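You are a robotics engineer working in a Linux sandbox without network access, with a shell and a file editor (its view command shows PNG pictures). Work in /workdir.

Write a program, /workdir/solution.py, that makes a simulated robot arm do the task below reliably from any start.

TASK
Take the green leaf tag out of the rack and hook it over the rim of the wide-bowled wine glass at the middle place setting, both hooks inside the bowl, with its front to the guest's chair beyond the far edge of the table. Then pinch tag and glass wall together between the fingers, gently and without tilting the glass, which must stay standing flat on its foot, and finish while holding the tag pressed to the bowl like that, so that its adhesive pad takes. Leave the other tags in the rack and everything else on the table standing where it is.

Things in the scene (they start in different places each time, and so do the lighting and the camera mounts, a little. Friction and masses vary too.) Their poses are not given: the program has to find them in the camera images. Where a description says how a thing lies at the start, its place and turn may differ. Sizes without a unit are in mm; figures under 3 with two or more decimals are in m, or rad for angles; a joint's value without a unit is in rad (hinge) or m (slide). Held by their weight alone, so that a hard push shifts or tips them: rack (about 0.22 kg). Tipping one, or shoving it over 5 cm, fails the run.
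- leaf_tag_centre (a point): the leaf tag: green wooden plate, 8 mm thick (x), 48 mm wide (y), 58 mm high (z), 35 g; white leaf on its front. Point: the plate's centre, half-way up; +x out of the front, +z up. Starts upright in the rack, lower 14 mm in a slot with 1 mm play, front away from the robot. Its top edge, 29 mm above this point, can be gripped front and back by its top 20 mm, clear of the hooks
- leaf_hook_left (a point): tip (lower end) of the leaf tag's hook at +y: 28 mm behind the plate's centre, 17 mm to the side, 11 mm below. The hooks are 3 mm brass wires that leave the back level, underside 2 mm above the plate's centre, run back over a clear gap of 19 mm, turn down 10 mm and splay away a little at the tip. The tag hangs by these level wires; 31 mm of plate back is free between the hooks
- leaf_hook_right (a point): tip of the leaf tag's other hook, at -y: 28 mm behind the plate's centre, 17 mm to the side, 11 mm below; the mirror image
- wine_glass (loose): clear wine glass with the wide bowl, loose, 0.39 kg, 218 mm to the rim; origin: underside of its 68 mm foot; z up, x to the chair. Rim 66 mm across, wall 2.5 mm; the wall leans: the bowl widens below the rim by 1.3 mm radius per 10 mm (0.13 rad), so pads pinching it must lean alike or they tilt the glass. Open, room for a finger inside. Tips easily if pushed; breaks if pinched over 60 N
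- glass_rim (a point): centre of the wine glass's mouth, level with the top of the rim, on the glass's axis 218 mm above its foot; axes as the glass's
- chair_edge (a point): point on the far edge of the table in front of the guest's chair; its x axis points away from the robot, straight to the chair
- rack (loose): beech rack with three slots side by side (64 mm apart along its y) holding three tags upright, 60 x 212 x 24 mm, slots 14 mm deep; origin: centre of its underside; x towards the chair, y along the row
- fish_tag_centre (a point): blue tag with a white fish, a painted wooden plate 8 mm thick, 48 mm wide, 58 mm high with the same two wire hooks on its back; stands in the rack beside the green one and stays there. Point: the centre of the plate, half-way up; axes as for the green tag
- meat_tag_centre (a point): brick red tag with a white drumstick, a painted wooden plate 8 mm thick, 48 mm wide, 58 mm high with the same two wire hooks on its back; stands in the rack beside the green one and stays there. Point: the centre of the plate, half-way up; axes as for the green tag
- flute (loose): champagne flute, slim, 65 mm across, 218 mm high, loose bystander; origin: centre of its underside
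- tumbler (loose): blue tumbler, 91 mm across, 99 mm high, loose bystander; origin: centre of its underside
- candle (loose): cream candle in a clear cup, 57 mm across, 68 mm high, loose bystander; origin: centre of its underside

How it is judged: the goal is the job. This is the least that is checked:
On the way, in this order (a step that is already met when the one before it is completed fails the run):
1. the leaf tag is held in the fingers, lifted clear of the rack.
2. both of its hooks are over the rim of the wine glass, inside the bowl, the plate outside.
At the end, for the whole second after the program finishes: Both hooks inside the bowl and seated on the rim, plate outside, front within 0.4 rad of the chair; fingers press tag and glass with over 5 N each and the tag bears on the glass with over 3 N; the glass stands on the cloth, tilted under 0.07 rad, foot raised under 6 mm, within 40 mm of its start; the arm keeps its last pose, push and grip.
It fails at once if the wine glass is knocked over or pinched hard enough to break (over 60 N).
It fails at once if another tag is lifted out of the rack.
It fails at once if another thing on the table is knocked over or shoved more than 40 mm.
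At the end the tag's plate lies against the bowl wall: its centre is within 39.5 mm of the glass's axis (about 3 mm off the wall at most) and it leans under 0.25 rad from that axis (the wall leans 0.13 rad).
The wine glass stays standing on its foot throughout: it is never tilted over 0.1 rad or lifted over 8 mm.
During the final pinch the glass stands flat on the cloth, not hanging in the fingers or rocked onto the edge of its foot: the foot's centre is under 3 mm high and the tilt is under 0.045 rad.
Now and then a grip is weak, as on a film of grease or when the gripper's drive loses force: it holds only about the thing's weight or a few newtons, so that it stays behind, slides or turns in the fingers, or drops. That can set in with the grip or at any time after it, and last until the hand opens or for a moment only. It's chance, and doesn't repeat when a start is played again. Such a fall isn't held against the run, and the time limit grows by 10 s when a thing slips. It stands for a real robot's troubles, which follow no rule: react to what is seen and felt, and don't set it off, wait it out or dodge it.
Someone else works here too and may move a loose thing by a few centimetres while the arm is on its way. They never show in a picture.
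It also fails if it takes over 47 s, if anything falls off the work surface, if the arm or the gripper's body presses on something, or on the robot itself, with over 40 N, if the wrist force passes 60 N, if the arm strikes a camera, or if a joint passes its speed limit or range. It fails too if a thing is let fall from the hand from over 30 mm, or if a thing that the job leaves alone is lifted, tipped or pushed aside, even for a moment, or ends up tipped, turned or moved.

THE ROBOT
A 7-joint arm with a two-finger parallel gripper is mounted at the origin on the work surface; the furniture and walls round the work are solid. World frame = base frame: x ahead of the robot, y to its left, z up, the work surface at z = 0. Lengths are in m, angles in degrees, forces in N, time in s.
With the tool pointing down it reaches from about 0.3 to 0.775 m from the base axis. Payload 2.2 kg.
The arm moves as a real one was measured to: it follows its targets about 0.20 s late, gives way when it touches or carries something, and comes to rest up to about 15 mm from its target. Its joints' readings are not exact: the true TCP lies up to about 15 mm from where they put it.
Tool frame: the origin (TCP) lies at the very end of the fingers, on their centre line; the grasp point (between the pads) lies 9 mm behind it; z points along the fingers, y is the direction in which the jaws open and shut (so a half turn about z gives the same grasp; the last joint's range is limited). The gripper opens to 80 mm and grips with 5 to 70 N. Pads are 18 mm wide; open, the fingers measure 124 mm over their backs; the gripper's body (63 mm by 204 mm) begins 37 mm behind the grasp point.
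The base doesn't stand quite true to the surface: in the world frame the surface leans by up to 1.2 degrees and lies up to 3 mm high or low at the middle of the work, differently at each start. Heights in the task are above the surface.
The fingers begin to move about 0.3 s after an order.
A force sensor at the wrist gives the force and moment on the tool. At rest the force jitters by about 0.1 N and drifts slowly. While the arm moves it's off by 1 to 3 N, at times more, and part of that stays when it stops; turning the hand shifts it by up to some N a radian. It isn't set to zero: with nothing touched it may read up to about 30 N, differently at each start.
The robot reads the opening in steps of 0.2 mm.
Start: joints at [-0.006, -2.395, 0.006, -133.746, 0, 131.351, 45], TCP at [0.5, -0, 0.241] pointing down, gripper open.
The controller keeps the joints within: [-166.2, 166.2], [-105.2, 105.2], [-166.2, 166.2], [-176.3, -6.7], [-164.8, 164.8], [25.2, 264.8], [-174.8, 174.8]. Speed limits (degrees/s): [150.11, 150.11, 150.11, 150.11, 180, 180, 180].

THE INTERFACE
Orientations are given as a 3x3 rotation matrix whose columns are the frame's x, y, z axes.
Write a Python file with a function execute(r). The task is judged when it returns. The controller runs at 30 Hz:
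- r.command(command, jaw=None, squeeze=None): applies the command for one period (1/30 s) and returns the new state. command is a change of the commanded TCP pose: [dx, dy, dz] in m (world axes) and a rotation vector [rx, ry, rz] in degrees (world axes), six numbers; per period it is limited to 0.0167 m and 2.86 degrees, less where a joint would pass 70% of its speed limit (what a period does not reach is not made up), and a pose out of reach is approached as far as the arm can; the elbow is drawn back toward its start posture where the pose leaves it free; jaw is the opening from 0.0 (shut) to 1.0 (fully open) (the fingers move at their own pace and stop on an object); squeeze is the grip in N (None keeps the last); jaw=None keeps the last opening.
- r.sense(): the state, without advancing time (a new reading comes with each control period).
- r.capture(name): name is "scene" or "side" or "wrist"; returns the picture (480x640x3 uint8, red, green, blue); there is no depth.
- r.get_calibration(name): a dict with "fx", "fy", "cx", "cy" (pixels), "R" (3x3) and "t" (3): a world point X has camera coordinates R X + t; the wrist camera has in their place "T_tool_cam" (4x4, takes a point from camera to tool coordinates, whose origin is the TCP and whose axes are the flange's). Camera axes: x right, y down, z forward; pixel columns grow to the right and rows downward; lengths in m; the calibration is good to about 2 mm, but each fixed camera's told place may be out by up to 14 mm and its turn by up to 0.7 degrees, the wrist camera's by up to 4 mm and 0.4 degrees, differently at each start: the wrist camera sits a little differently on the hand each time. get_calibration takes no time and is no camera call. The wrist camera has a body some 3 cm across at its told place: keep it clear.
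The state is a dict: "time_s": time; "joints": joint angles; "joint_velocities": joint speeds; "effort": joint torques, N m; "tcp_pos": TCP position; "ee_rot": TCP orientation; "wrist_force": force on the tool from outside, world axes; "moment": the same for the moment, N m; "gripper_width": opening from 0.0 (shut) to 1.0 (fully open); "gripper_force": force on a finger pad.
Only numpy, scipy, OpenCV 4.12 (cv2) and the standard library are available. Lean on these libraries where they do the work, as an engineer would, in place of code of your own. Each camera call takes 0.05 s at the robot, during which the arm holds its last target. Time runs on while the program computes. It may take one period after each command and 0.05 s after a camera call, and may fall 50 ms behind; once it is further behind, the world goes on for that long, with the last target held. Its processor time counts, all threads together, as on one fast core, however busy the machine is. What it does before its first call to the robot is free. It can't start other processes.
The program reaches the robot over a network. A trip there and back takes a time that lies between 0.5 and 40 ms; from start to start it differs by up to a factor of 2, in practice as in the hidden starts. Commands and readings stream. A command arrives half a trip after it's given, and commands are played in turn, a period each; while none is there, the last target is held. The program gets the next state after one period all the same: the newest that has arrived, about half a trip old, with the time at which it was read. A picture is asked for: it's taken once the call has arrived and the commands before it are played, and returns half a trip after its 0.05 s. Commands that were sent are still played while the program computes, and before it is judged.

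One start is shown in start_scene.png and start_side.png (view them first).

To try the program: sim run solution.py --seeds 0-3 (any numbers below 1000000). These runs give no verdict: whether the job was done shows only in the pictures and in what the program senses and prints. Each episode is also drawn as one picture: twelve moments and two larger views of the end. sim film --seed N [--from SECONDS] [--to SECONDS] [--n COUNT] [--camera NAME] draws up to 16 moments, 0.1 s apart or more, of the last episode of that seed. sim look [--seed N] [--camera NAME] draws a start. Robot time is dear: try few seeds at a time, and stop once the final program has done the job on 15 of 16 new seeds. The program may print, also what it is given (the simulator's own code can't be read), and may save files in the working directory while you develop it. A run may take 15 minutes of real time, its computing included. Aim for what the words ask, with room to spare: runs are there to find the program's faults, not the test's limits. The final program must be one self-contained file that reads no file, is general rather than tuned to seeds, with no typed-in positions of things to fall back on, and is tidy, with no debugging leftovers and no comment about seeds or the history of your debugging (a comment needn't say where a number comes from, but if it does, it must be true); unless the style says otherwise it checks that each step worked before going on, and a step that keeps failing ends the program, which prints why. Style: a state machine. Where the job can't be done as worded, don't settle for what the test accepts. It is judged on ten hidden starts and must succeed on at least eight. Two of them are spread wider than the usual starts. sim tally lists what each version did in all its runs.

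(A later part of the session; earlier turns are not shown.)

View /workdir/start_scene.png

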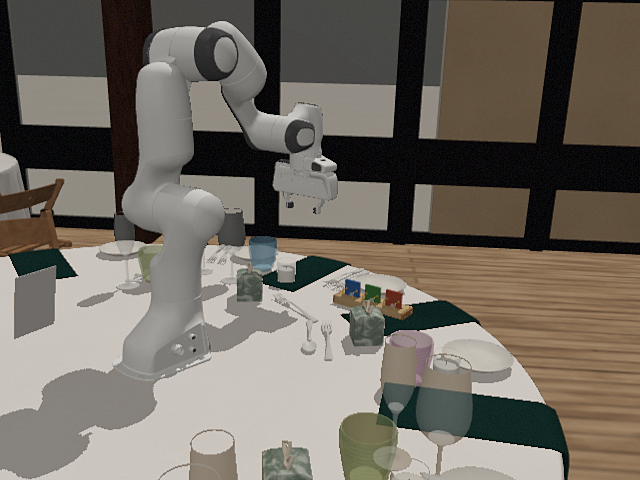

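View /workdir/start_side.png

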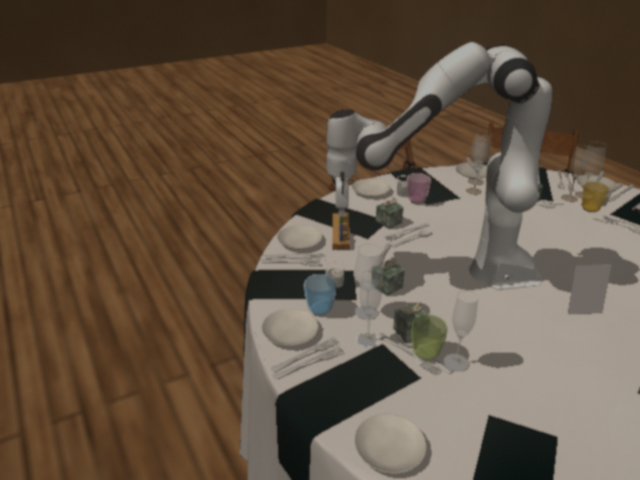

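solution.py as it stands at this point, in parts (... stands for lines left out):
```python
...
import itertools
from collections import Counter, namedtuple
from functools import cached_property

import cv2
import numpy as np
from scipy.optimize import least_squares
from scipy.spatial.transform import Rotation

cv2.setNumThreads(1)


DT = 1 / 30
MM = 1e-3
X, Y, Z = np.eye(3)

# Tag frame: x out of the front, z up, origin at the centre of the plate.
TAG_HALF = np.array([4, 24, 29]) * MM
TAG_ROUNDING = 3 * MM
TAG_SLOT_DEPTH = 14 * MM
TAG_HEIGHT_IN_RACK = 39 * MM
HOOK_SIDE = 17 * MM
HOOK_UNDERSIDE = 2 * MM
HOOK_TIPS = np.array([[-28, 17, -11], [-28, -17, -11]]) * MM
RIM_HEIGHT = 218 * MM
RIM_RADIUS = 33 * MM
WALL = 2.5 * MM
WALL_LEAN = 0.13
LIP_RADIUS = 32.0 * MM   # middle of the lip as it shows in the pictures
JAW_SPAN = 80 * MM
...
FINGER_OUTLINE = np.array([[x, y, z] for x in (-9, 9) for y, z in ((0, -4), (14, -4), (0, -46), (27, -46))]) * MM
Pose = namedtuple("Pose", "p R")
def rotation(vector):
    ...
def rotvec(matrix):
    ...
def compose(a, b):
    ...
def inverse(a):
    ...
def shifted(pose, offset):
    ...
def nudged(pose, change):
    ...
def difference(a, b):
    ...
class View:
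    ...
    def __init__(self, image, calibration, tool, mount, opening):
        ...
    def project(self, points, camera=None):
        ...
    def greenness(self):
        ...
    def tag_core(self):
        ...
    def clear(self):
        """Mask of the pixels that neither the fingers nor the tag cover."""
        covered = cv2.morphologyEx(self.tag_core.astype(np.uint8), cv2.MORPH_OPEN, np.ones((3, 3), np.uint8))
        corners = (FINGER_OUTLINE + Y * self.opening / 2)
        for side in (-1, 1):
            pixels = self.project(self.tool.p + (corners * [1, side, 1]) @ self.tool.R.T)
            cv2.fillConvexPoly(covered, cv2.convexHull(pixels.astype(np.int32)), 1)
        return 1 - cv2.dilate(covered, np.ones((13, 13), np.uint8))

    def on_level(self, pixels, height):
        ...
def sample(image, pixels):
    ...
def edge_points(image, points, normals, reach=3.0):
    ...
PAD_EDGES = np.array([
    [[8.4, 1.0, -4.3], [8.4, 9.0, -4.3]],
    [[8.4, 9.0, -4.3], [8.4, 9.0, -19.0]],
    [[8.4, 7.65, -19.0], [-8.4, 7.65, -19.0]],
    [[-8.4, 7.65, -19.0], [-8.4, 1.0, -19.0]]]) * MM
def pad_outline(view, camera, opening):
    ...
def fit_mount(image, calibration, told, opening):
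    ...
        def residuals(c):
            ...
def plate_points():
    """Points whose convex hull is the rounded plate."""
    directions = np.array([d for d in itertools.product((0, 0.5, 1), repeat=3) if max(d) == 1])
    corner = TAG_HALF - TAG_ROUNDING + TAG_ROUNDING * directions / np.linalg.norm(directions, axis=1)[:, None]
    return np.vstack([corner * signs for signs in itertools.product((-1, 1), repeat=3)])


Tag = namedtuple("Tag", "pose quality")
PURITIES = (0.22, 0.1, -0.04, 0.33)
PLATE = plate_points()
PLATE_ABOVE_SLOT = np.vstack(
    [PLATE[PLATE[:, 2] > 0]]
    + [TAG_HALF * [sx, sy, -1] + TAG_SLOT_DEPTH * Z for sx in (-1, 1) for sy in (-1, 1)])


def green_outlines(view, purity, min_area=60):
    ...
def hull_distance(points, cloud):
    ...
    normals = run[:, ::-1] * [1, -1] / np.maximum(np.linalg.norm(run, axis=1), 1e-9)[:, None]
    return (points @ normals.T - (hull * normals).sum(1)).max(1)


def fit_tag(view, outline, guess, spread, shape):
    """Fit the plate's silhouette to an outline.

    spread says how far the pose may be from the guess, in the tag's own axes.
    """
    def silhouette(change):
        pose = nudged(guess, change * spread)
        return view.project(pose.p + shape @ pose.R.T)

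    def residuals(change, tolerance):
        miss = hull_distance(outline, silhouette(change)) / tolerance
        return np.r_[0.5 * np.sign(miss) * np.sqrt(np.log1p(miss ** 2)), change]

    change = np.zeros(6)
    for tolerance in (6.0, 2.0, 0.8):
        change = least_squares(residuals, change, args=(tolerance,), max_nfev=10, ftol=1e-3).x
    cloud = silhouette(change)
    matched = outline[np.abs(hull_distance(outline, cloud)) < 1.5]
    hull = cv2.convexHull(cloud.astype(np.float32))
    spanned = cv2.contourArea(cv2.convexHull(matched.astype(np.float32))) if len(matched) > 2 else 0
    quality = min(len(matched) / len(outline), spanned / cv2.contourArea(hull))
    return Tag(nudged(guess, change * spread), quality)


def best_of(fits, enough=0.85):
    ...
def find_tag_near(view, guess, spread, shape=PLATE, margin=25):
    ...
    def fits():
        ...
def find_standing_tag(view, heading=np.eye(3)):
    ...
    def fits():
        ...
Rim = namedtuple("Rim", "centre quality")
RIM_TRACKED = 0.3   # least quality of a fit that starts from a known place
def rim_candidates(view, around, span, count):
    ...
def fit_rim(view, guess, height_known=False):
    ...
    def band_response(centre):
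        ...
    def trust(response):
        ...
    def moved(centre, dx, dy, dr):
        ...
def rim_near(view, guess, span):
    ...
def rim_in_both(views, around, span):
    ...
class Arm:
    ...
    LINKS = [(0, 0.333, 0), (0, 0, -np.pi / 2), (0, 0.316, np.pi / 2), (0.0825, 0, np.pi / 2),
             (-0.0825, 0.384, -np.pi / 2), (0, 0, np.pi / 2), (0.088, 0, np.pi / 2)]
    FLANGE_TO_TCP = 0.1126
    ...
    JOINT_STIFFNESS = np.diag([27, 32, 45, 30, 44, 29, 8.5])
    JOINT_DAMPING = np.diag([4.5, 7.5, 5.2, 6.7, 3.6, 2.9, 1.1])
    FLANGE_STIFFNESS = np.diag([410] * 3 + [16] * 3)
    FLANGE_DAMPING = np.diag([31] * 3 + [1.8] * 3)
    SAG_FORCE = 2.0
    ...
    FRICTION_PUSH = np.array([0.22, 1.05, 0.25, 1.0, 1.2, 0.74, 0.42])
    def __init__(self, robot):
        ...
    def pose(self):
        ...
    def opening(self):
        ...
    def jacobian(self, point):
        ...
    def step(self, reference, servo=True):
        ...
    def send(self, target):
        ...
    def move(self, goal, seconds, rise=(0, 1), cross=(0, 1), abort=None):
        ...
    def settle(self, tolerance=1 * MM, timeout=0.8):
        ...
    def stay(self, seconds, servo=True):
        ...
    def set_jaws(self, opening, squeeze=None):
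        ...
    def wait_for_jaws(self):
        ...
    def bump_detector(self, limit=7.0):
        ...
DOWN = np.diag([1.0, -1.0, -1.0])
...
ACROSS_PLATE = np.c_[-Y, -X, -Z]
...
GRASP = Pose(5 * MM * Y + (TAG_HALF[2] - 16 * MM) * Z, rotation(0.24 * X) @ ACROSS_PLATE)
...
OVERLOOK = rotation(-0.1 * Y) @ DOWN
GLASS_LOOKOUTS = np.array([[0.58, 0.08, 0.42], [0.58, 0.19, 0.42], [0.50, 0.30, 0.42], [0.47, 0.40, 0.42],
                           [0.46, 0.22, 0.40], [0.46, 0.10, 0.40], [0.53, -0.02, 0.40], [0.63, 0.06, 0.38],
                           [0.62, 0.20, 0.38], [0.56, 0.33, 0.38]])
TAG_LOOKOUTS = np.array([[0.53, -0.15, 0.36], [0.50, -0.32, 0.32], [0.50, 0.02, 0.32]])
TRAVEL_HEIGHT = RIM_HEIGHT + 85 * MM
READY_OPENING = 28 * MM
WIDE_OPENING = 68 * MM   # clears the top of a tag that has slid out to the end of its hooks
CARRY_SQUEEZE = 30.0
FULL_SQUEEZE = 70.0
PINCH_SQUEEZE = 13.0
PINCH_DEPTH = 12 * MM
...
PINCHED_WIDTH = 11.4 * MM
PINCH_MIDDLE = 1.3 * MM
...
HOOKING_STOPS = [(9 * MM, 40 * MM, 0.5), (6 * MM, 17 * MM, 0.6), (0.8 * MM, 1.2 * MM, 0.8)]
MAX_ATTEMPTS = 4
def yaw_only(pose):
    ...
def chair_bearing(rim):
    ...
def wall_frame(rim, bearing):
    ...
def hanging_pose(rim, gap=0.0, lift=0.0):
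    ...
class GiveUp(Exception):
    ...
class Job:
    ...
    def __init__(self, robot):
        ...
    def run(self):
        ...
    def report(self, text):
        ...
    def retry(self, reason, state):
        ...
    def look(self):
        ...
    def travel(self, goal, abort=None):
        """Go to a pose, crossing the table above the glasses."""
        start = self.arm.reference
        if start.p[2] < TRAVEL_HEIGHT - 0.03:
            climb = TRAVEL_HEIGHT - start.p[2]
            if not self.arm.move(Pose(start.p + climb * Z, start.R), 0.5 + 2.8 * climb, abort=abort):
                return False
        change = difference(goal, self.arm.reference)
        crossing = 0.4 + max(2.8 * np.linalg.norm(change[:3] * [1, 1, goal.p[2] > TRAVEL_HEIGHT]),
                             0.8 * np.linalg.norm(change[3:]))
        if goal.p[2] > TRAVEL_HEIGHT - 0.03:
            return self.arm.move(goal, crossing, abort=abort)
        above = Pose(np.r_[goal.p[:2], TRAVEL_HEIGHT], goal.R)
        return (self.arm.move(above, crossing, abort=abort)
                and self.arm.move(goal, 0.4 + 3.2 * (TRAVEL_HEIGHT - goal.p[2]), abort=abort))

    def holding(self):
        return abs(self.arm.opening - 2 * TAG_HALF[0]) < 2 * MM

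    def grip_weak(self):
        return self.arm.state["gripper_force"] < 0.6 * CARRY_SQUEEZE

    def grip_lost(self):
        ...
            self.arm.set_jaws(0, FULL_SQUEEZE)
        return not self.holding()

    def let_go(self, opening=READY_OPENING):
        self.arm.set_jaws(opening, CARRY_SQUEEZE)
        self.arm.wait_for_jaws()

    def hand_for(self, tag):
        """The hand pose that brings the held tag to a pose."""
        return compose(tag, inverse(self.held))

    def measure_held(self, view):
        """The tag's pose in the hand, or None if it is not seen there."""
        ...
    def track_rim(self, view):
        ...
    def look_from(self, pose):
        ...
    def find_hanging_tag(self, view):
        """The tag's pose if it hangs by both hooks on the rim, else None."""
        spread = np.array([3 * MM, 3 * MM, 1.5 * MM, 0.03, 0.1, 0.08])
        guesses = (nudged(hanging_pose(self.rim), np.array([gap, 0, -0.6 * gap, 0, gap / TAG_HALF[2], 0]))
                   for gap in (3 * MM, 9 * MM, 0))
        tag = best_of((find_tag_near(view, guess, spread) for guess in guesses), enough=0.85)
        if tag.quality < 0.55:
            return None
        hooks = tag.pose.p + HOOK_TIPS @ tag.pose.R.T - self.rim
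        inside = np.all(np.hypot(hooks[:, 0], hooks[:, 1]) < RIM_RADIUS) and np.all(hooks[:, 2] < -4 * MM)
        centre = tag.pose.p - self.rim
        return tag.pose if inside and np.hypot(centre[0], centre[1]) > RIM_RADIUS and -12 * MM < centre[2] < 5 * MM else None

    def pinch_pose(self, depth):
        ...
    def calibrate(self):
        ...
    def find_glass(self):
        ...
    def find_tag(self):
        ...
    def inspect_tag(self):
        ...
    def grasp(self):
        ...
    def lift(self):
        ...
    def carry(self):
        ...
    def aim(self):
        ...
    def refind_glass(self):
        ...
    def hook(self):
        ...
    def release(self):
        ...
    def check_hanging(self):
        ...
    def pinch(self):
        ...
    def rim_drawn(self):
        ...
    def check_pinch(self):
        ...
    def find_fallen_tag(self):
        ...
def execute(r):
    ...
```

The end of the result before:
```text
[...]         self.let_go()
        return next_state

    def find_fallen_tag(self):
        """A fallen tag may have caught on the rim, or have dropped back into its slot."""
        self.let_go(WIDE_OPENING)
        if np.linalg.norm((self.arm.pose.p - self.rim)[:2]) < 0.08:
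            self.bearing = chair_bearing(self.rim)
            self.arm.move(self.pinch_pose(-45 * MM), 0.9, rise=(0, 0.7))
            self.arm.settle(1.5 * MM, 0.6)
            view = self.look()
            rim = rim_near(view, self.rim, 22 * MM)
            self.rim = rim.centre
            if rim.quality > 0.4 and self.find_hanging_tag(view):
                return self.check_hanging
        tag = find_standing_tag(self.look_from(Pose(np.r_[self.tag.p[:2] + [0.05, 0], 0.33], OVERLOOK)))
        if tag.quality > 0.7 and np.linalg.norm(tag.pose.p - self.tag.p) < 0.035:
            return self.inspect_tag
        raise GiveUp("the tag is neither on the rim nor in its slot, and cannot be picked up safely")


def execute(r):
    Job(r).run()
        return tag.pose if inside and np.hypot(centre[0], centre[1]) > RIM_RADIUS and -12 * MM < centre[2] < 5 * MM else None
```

```bash
cd /workdir; python3 - <<'E'
s=open('solution.py').read()
def rep(a,b):
    global s
    assert s.count(a)==1,a
    s=s.replace(a,b)
rep("cv2.setNumThreads(1)\n\n\n","cv2.setNumThreads(1)\n\n")
rep("corners = (FINGER_OUTLINE + Y * self.opening / 2)","corners = FINGER_OUTLINE + Y * self.opening / 2")
rep('''        return tag.pose if inside and np.hypot(centre[0], centre[1]) > RIM_RADIUS and -12 * MM < centre[2] < 5 * MM else None
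''','''        outside = np.hypot(centre[0], centre[1]) > RIM_RADIUS and -12 * MM < centre[2] < 5 * MM
        return tag.pose if inside and outside else None
''')
a=s.index('        start = self.arm.reference\n        if start.p[2] < TRAVEL');b=s.index('    def holding')
s=s[:a]+'''        def lifted(pose):
            return Pose(np.r_[pose.p[:2], TRAVEL_HEIGHT], pose.R)

        start, low = self.arm.reference, TRAVEL_HEIGHT - 0.03
        legs = [lifted(start)] if start.p[2] < low else []
        legs += [lifted(goal), goal] if goal.p[2] < low else [goal]
        for leg in legs:
            change = difference(leg, self.arm.reference)
            seconds = 0.45 + max(3.0 * np.linalg.norm(change[:3]), 0.8 * np.linalg.norm(change[3:]))
            if not self.arm.move(leg, seconds, abort=abort):
                return False
        return True

'''+s[b:]
rep("self.arm.set_jaws(opening, CARRY_SQUEEZE)","self.arm.set_jaws(opening, PINCH_SQUEEZE)")
rep("PURITIES = (0.22, 0.1, -0.04, 0.33)","PURITIES = (0.22, 0.1, -0.04, 0.33)   # colour thresholds, tried in turn until the outline fits")
rep('''    spread says how far the pose may be from the guess, in the tag's own axes.
''','''    spread says how far the pose may be from the guess, in the tag's own axes. The quality
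    is the share of the outline that fits, or of the silhouette that it spans if that is less.
''')
rep('''    def hand_for(self, tag):''','''    def hand_for(self, tag):''')
open('solution.py','w').write(s)
E
sed -n '/^def fit_rim/,/^    def holding/p' solution.py; python3 -m pyflakes solution.py 2>&1 | head -3
```

```bash
cd /workdir; sim run solution.py --seeds 100-107; sim tally | tail -4
```

```text
def fit_rim(view, guess, height_known=False):
    """Fit a level circle to the band that the glass's lip makes, within 4 mm of the guess.

    The quality is the share of the unhidden circle along which the band is seen.
    """
    step, reach = 0.2 * MM, 4 * MM
    widening, stiffness = (0.5 * MM, 2.5) if height_known else (2.1 * MM, 0.0)
    angles = np.linspace(0, 2 * np.pi, 120, endpoint=False)
    fine = np.add.outer(angles, np.linspace(-0.02, 0.02, 5))
    spokes = np.stack([np.cos(fine), np.sin(fine), 0 * fine], axis=-1)
    basis = np.c_[spokes[:, 2, :2], np.ones(len(angles))]
    offsets = np.arange(-reach - 3 * MM, reach + 3 * MM, step)
    every = np.arange(len(angles))
    light = np.sqrt(view.image.astype(np.float32) + 10)

    def band_response(centre):
        """Response by spoke and offset, each spoke's stretch, and which spokes are in view."""
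        ring = centre + LIP_RADIUS * spokes[:, 2]
        sight = ring - view.camera.p
        # Seen at a slant, the round lip covers a wider band of the level plane.
        stretch = np.hypot(1, (sight * spokes[:, 2]).sum(1) / sight[:, 2])
        radii = LIP_RADIUS + np.outer(stretch, offsets)
        pixels = view.project(centre + spokes[:, :, None] * radii[:, None, :, None])
        polar = sample(light, pixels.reshape(-1, len(offsets), 2)).reshape(len(angles), 5, -1, 3).mean(1)
        band, beside = cv2.blur(polar, (7, 1)), cv2.blur(polar, (5, 1))
        inward, outward = band - np.roll(beside, 6, axis=1), band - np.roll(beside, -6, axis=1)
        a, b = np.linalg.norm(inward, axis=2), np.linalg.norm(outward, axis=2)
        ridge = np.maximum((inward * outward).sum(2), 0) / (np.maximum(a, b) + 1e-6)
        # Where the wall shows just outside the lip, the band is a step and not a ridge.
        response = 0.5 * a + ridge
        clear = cv2.remap(view.clear, view.project(ring)[None].astype(np.float32), None, cv2.INTER_NEAREST)
        return response, stretch, clear[0] > 0

    def trust(response):
        """Saturating weight of a response, so far as it is the strongest around."""
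        strongest = cv2.dilate(response, np.ones((1, 17), np.uint8))
        return response ** 2 / (strongest ** 2 + 0.15 ** 2)

    def moved(centre, dx, dy, dr):
        """The centre of the true-sized circle that looks like a shifted, widened one."""
        return view.camera.p + (centre + [dx, dy, 0] - view.camera.p) * LIP_RADIUS / (LIP_RADIUS + dr)

    response, stretch, visible = band_response(guess)
    if visible.mean() < 0.3:
        return Rim(guess, 0.0)
    grid = np.arange(-reach, reach + step, 2 * step)
    trials = np.array(list(itertools.product(grid, grid, grid[np.abs(grid) < widening])))
    bins = np.rint((trials @ basis.T / stretch - offsets[0]) / step).astype(int)
    votes = trust(response)[every, np.clip(bins, 0, len(offsets) - 1)] @ visible
    centre = moved(guess, *trials[votes.argmax()])
    window = np.flatnonzero(np.abs(offsets) < 0.9 * MM)
    for _ in range(3):
        response, stretch, visible = band_response(centre)
        peak = window[response[:, window].argmax(1)]
        miss, weight = offsets[peak] * stretch, trust(response)[every, peak] * visible
        widened = LIP_RADIUS * ((guess[2] - view.camera.p[2]) / (centre[2] - view.camera.p[2]) - 1)
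        change = np.zeros(3)
        for _ in range(4):
            w = np.sqrt(weight / (1 + ((miss - basis @ change) / (0.35 * MM)) ** 2))
            change = np.linalg.lstsq(np.vstack([basis * w[:, None], stiffness * Z]),
                                     np.r_[miss * w, -stiffness * widened], rcond=None)[0]
        centre = moved(centre, *change)
    on_circle = (np.abs(miss - basis @ change) < 0.45 * MM * stretch) & (weight > 0.4)
    return Rim(centre, on_circle.sum() / visible.sum())


def rim_near(view, guess, span):
    """The best rim within span of the guess, at about its height."""
    rims = [fit_rim(view, centre) for centre in [guess] + rim_candidates(view, guess, span, 2)]
    rims = [r for r in rims if np.linalg.norm((r.centre - guess) * [1, 1, 0.7]) < span]
    return max(rims, key=lambda r: r.quality, default=Rim(guess, 0.0))


def rim_in_both(views, around, span):
    """The centre of the rim-sized circle that is in the same place in two views, or None.

    Plates and tumblers can look as large as the rim, but their seeming place shifts.
    """
    best = Rim(None, 1.0)
    for view, other in (views, views[::-1]):
        for centre in rim_candidates(view, around, span, 6):
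            rim = fit_rim(view, centre)
            if rim.quality > 0.5 and abs(rim.centre[2] - around[2]) < 22 * MM:
                twin = rim_near(other, rim.centre, 10 * MM)
                if twin.quality > 0.4 and rim.quality + twin.quality > best.quality:
                    # From afar the height is rough, and too high is the safe side.
                    middle = np.maximum((rim.centre + twin.centre) / 2, [-np.inf, -np.inf, around[2]])
                    best = Rim(middle, rim.quality + twin.quality)
        if best.quality > 1.35:
            break
    return best.centre


# ------------------------------------------------------------------- the arm

class Arm:
    """Follows reference poses closely by offsetting the commands for joint friction."""

    # Modified DH parameters (a, d, alpha) of the seven joints.
    LINKS = [(0, 0.333, 0), (0, 0, -np.pi / 2), (0, 0.316, np.pi / 2), (0.0825, 0, np.pi / 2),
             (-0.0825, 0.384, -np.pi / 2), (0, 0, np.pi / 2), (0.088, 0, np.pi / 2)]
    FLANGE_TO_TCP = 0.1126
    # Impedance and sag, fitted to recorded moves of this arm.
    JOINT_STIFFNESS = np.diag([27, 32, 45, 30, 44, 29, 8.5])
    JOINT_DAMPING = np.diag([4.5, 7.5, 5.2, 6.7, 3.6, 2.9, 1.1])
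    FLANGE_STIFFNESS = np.diag([410] * 3 + [16] * 3)
    FLANGE_DAMPING = np.diag([31] * 3 + [1.8] * 3)
    SAG_FORCE = 2.0
    # Torque added against friction; little on joints 1 and 3, which the elbow's drift keeps sliding.
    FRICTION_PUSH = np.array([0.22, 1.05, 0.25, 1.0, 1.2, 0.74, 0.42])

    def __init__(self, robot):
        self.robot = robot
        self.state = robot.sense()
        self.reference = self.commanded = self.expected = self.pose
        self.delayed = [self.pose] * 3
        self.push = np.zeros(7)
        self.trim = np.zeros(7)
        self.grip = {}

    @property
    def pose(self):
        return Pose(np.array(self.state["tcp_pos"]), np.array(self.state["ee_rot"]))

    @property
    def opening(self):
        return self.state["gripper_width"] * JAW_SPAN

    def jacobian(self, point):
        frame, columns = np.eye(4), []
        for (a, d, alpha), angle in zip(self.LINKS, np.radians(self.state["joints"])):
            c, s, ca, sa = np.cos(angle), np.sin(angle), np.cos(alpha), np.sin(alpha)
            frame = frame @ [[c, -s, 0, a], [s * ca, c * ca, -sa, -sa * d],
                             [s * sa, c * sa, ca, ca * d], [0, 0, 0, 1]]
            columns.append(frame[:3, 2:].T)
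        axes, origins = np.array(columns).transpose(1, 0, 2)
        return np.hstack([np.cross(axes, point - origins), axes]).T

    def step(self, reference, servo=True):
        """Follow the reference for one period; without servo, let friction hold the arm."""
        pose = self.pose
        at_tcp = self.jacobian(pose.p)
        at_flange = self.jacobian(pose.p - self.FLANGE_TO_TCP * pose.R[:, 2])
        to_joints = np.linalg.pinv(at_tcp)
        self.delayed.append(reference)
        catch_up = 0.29 * difference(self.delayed.pop(0), self.expected)
        self.expected = Pose(self.expected.p + catch_up[:3], rotation(catch_up[3:]) @ self.expected.R)
        error = to_joints @ difference(self.expected, pose)
        speed = to_joints @ difference(reference, self.reference) / DT
        moving = np.abs(speed).max()
        braking = 0.12 * to_joints @ at_tcp @ np.radians(self.state["joint_velocities"]) * (moving < 1e-6)
        self.push = np.clip(0.18 * self.push + speed / 0.014 + (error - braking) / 0.0017, -1, 1) * servo
        if servo and moving < 0.15:
            self.trim += 1.7 * DT * np.clip(error, -0.004, 0.004)
        stiffness = self.JOINT_STIFFNESS + at_flange.T @ self.FLANGE_STIFFNESS @ at_flange
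        damping = self.JOINT_DAMPING + at_flange.T @ self.FLANGE_DAMPING @ at_flange
        torque = self.FRICTION_PUSH * self.push + 0.67 * damping @ speed + self.SAG_FORCE * at_flange[2]
        offset = at_tcp @ (np.linalg.solve(stiffness, torque) + self.trim)
        self.reference = reference
        self.send(Pose(reference.p + offset[:3], rotation(offset[3:]) @ reference.R))

    def send(self, target):
        change = difference(target, self.commanded)
        change /= max(1, np.linalg.norm(change[:3]) / 0.0165, np.linalg.norm(change[3:]) / 0.049)
        self.commanded = Pose(self.commanded.p + change[:3], rotation(change[3:]) @ self.commanded.R)
        self.state = self.robot.command(np.r_[change[:3], np.degrees(change[3:])], **self.grip)

    def move(self, goal, seconds, rise=(0, 1), cross=(0, 1), abort=None):
        """Move smoothly to the goal; False if abort() stopped it.

        rise and cross are the parts of the time taken by the vertical motion, and by the
        level motion and the turn.
        """
        start = self.reference
        change = difference(goal, start)
        for t in np.linspace(0, 1, round(seconds / DT) + 1)[1:]:
            up, over = (np.interp(t, window, (0, 1)) for window in (rise, cross))
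            up, over = (u * u * (3 - 2 * u) for u in (up, over))
            self.step(Pose(start.p + change[:3] * [over, over, up], rotation(change[3:] * over) @ start.R))
            if abort and abort():
                return False
        return True

    def settle(self, tolerance=1 * MM, timeout=0.8):
        """Servo until the hand rests within the tolerance of the reference."""
        recent = []
        for _ in range(round(timeout / DT)):
            self.step(self.reference)
            recent.append(self.pose.p)
            if (len(recent) > 3 and np.linalg.norm(recent[-1] - recent[-4]) < 0.4 * tolerance
                    and np.linalg.norm(recent[-1] - self.reference.p) < tolerance):
                break

    def stay(self, seconds, servo=True):
        for _ in range(round(seconds / DT)):
            self.step(self.reference, servo)

    def set_jaws(self, opening, squeeze=None):
        self.grip = {"jaw": opening / JAW_SPAN, "squeeze": squeeze}

    def wait_for_jaws(self):
        self.stay(0.3)
        self.stay(0.15, servo=False)
        for _ in range(12):
            before = self.opening
            self.stay(0.1, servo=False)
            if abs(self.opening - before) < 0.3 * MM:
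                break

    def bump_detector(self, limit=7.0):
        """A test for a change of the wrist force from what it is now."""
        baseline = np.array(self.state["wrist_force"])
        return lambda: np.linalg.norm(self.state["wrist_force"] - baseline) > limit


# ------------------------------------------------------------------- the job

DOWN = np.diag([1.0, -1.0, -1.0])
# The hand on an upright tag, in tag axes: jaws front and back, camera on the right.
ACROSS_PLATE = np.c_[-Y, -X, -Z]
# The hand leans to the right while it holds the tag, which keeps the wrist away from
# the tall glasses on the left when it is down at the rack. The fingers cross the top edge
# near its middle, so that straightening the hand later does not drag the tag along the rim.
GRASP = Pose(5 * MM * Y + (TAG_HALF[2] - 16 * MM) * Z, rotation(0.24 * X) @ ACROSS_PLATE)
# Places from which the wrist camera overlooks the table in front of the robot.
OVERLOOK = rotation(-0.1 * Y) @ DOWN
GLASS_LOOKOUTS = np.array([[0.58, 0.08, 0.42], [0.58, 0.19, 0.42], [0.50, 0.30, 0.42], [0.47, 0.40, 0.42],
                           [0.46, 0.22, 0.40], [0.46, 0.10, 0.40], [0.53, -0.02, 0.40], [0.63, 0.06, 0.38],
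                           [0.62, 0.20, 0.38], [0.56, 0.33, 0.38]])
TAG_LOOKOUTS = np.array([[0.53, -0.15, 0.36], [0.50, -0.32, 0.32], [0.50, 0.02, 0.32]])
TRAVEL_HEIGHT = RIM_HEIGHT + 85 * MM
READY_OPENING = 28 * MM
WIDE_OPENING = 68 * MM   # clears the top of a tag that has slid out to the end of its hooks
CARRY_SQUEEZE = 30.0
FULL_SQUEEZE = 70.0
PINCH_SQUEEZE = 13.0
PINCH_DEPTH = 12 * MM
# Plate and wall between the flat pads, and their middle measured from the wall's outside.
PINCHED_WIDTH = 11.4 * MM
PINCH_MIDDLE = 1.3 * MM
# The tag's gap from the wall, its height above its seat, and the time to get there.
HOOKING_STOPS = [(9 * MM, 40 * MM, 0.5), (6 * MM, 17 * MM, 0.6), (0.8 * MM, 1.2 * MM, 0.8)]
MAX_ATTEMPTS = 4


def yaw_only(pose):
    return Pose(pose.p, rotation(np.arctan2(pose.R[1, 0], pose.R[0, 0]) * Z))


def chair_bearing(rim):
    """Where to hang the tag: towards the chair (+x), turned a little if joint 7 would run out."""
    return np.clip(np.arctan2(rim[1], rim[0] + RIM_RADIUS) - 0.58, 0, 0.25)


def wall_frame(rim, bearing):
    """The rim's outer edge at a bearing (0: towards the chair); x out of the wall, z up along it."""
    turn = rotation(bearing * Z)
    return Pose(rim + turn @ (RIM_RADIUS * X), turn @ rotation(-WALL_LEAN * Y))


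def hanging_pose(rim, gap=0.0, lift=0.0):
    """The tag on the rim, with its back a gap off the wall and its hooks a lift above their seat."""
    seat_inset = RIM_RADIUS - np.sqrt((RIM_RADIUS - WALL) ** 2 - HOOK_SIDE ** 2)
    seat = seat_inset * np.sin(WALL_LEAN) - HOOK_UNDERSIDE
    return shifted(wall_frame(rim, chair_bearing(rim)), np.array([TAG_HALF[0] + gap, 0, seat + lift]))


class GiveUp(Exception):
    pass


class Job:
    """The state machine: each state is a method that returns the next one."""

    def __init__(self, robot):
        self.robot = robot
        self.arm = Arm(robot)
        self.calibration = robot.get_calibration("wrist")
        told = np.array(self.calibration["T_tool_cam"])
        self.mount = Pose(told[:3, 3], told[:3, :3])
        self.failures = Counter()
        self.rim = None        # centre of the glass's mouth
        self.tag = None        # the tag's pose when it is out of the hand
        self.held = None       # the tag's pose in the hand
        self.bearing = 0.0     # where on the rim the tag hangs

    def run(self):
        self.state = self.calibrate
        try:
            while self.state:
                self.state = self.state()
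            self.report("done: holding the tag pressed to the bowl")
        except GiveUp as reason:
            self.report(f"giving up in {self.state.__name__}: {reason}")

    def report(self, text):
        print(f"{self.arm.state['time_s']:5.1f} s  {text}")

    def retry(self, reason, state):
        """Count a failure of the present state and go on with the given one."""
        self.failures[self.state.__name__] += 1
        if self.failures[self.state.__name__] >= MAX_ATTEMPTS:
            raise GiveUp(reason)
        self.report(f"{self.state.__name__}: {reason}")
        return state

    # ---- sensing and moving

    def look(self):
        self.arm.stay(DT, servo=False)
        image = self.robot.capture("wrist")
        self.arm.state = self.robot.sense()
        return View(image, self.calibration, self.arm.pose, self.mount, self.arm.opening)

    def travel(self, goal, abort=None):
        """Go to a pose, crossing the table above the glasses."""
        def lifted(pose):
            return Pose(np.r_[pose.p[:2], TRAVEL_HEIGHT], pose.R)

        start, low = self.arm.reference, TRAVEL_HEIGHT - 0.03
        legs = [lifted(start)] if start.p[2] < low else []
        legs += [lifted(goal), goal] if goal.p[2] < low else [goal]
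        for leg in legs:
            change = difference(leg, self.arm.reference)
            seconds = 0.45 + max(3.0 * np.linalg.norm(change[:3]), 0.8 * np.linalg.norm(change[3:]))
            if not self.arm.move(leg, seconds, abort=abort):
                return False
        return True

    def holding(self):
```

```text
seed 100: ran (25.09 s, 0.52 s of it while the program computed)
  peaks (forces smoothed over 0.04 s; joint_speed as a share of its limit): {'wrist_N': 1.95, 'joint_speed': 0.28}
  printed:
     23.8 s  the pinch is 11.1 mm wide at 12.1 N, the rim 0.5 mm from where it stood
     23.8 s  done: holding the tag pressed to the bowl
seed 101: ran (27.06 s, 0.74 s of it while the program computed)
  peaks (forces smoothed over 0.04 s; joint_speed as a share of its limit): {'wrist_N': 1.97, 'joint_speed': 0.27}
  printed:
     25.7 s  the pinch is 11.5 mm wide at 12.9 N, the rim 0.2 mm from where it stood
     25.7 s  done: holding the tag pressed to the bowl
seed 102: ran (24.67 s, 0.56 s of it while the program computed)
  peaks (forces smoothed over 0.04 s; joint_speed as a share of its limit): {'wrist_N': 1.98, 'joint_speed': 0.28}
  printed:
     23.3 s  the pinch is 11.5 mm wide at 12.2 N, the rim 0.1 mm from where it stood
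     23.3 s  done: holding the tag pressed to the bowl
seed 103: ran (27.98 s, 1.12 s of it while the program computed)
  peaks (forces smoothed over 0.04 s; joint_speed as a share of its limit): {'wrist_N': 2.47, 'joint_speed': 0.27}
  printed:
     26.6 s  the pinch is 11.3 mm wide at 12.8 N, the rim 0.5 mm from where it stood
     26.6 s  done: holding the tag pressed to the bowl
seed 104: ran (23.7 s, 0.51 s of it while the program computed)
  peaks (forces smoothed over 0.04 s; joint_speed as a share of its limit): {'wrist_N': 1.95, 'joint_speed': 0.27}
  printed:
     22.4 s  the pinch is 11.5 mm wide at 11.9 N, the rim 0.7 mm from where it stood
     22.4 s  done: holding the tag pressed to the bowl
seed 105: ran (24.46 s, 0.79 s of it while the program computed)
  peaks (forces smoothed over 0.04 s; joint_speed as a share of its limit): {'wrist_N': 1.96, 'joint_speed': 0.27}
  printed:
     23.1 s  the pinch is 11.1 mm wide at 12.1 N, the rim 0.9 mm from where it stood
     23.1 s  done: holding the tag pressed to the bowl
seed 106: ran (31.56 s, 2.96 s of it while the program computed)
  peaks (forces smoothed over 0.04 s; joint_speed as a share of its limit): {'wrist_N': 1.95, 'joint_speed': 0.27}
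  printed:
     30.2 s  the pinch is 11.5 mm wide at 12.3 N, the rim 0.5 mm from where it stood
     30.2 s  done: holding the tag pressed to the bowl
seed 107: ran (35.26 s, 2.19 s of it while the program computed)
  peaks (forces smoothed over 0.04 s; joint_speed as a share of its limit): {'wrist_N': 1.97, 'joint_speed': 0.27}
  printed:
     15.4 s  grasp: the grip is weak
     33.9 s  the pinch is 11.3 mm wide at 12.1 N, the rim 0.7 mm from where it stood
     33.9 s  done: holding the tag pressed to the bowl
seed 100 drawn, picture: /workdir/pics/film_38_100.png
seed 101 drawn, picture: /workdir/pics/film_38_101.png
seed 102 drawn, picture: /workdir/pics/film_38_102.png
seed 103 drawn, picture: /workdir/pics/film_38_103.png
seed 104 drawn, picture: /workdir/pics/film_38_104.png
seed 105 drawn, picture: /workdir/pics/film_38_105.png
seed 106 drawn, picture: /workdir/pics/film_38_106.png
seed 107 drawn, picture: /workdir/pics/film_38_107.png
8 run
version 9, dev/devrun.py: 1 runs, on seeds 23; peak wrist force 6 N, highest fall 0 mm, largest shift of a thing to be left alone 5 mm
version 10, dev/devrun.py: 1 runs, on seeds 24; peak wrist force 11 N, highest fall 28 mm, largest shift of a thing to be left alone 4 mm
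version 11, dev/devrun.py: 2 runs, on seeds 24-25; peak wrist force 2 N, highest fall 24 mm, largest shift of a thing to be left alone 2 mm
version 12, solution.py as it stands: 8 runs, on seeds 100-107; peak wrist force 2 N, highest fall 0 mm, largest shift of a thing to be left alone 6 mm
```

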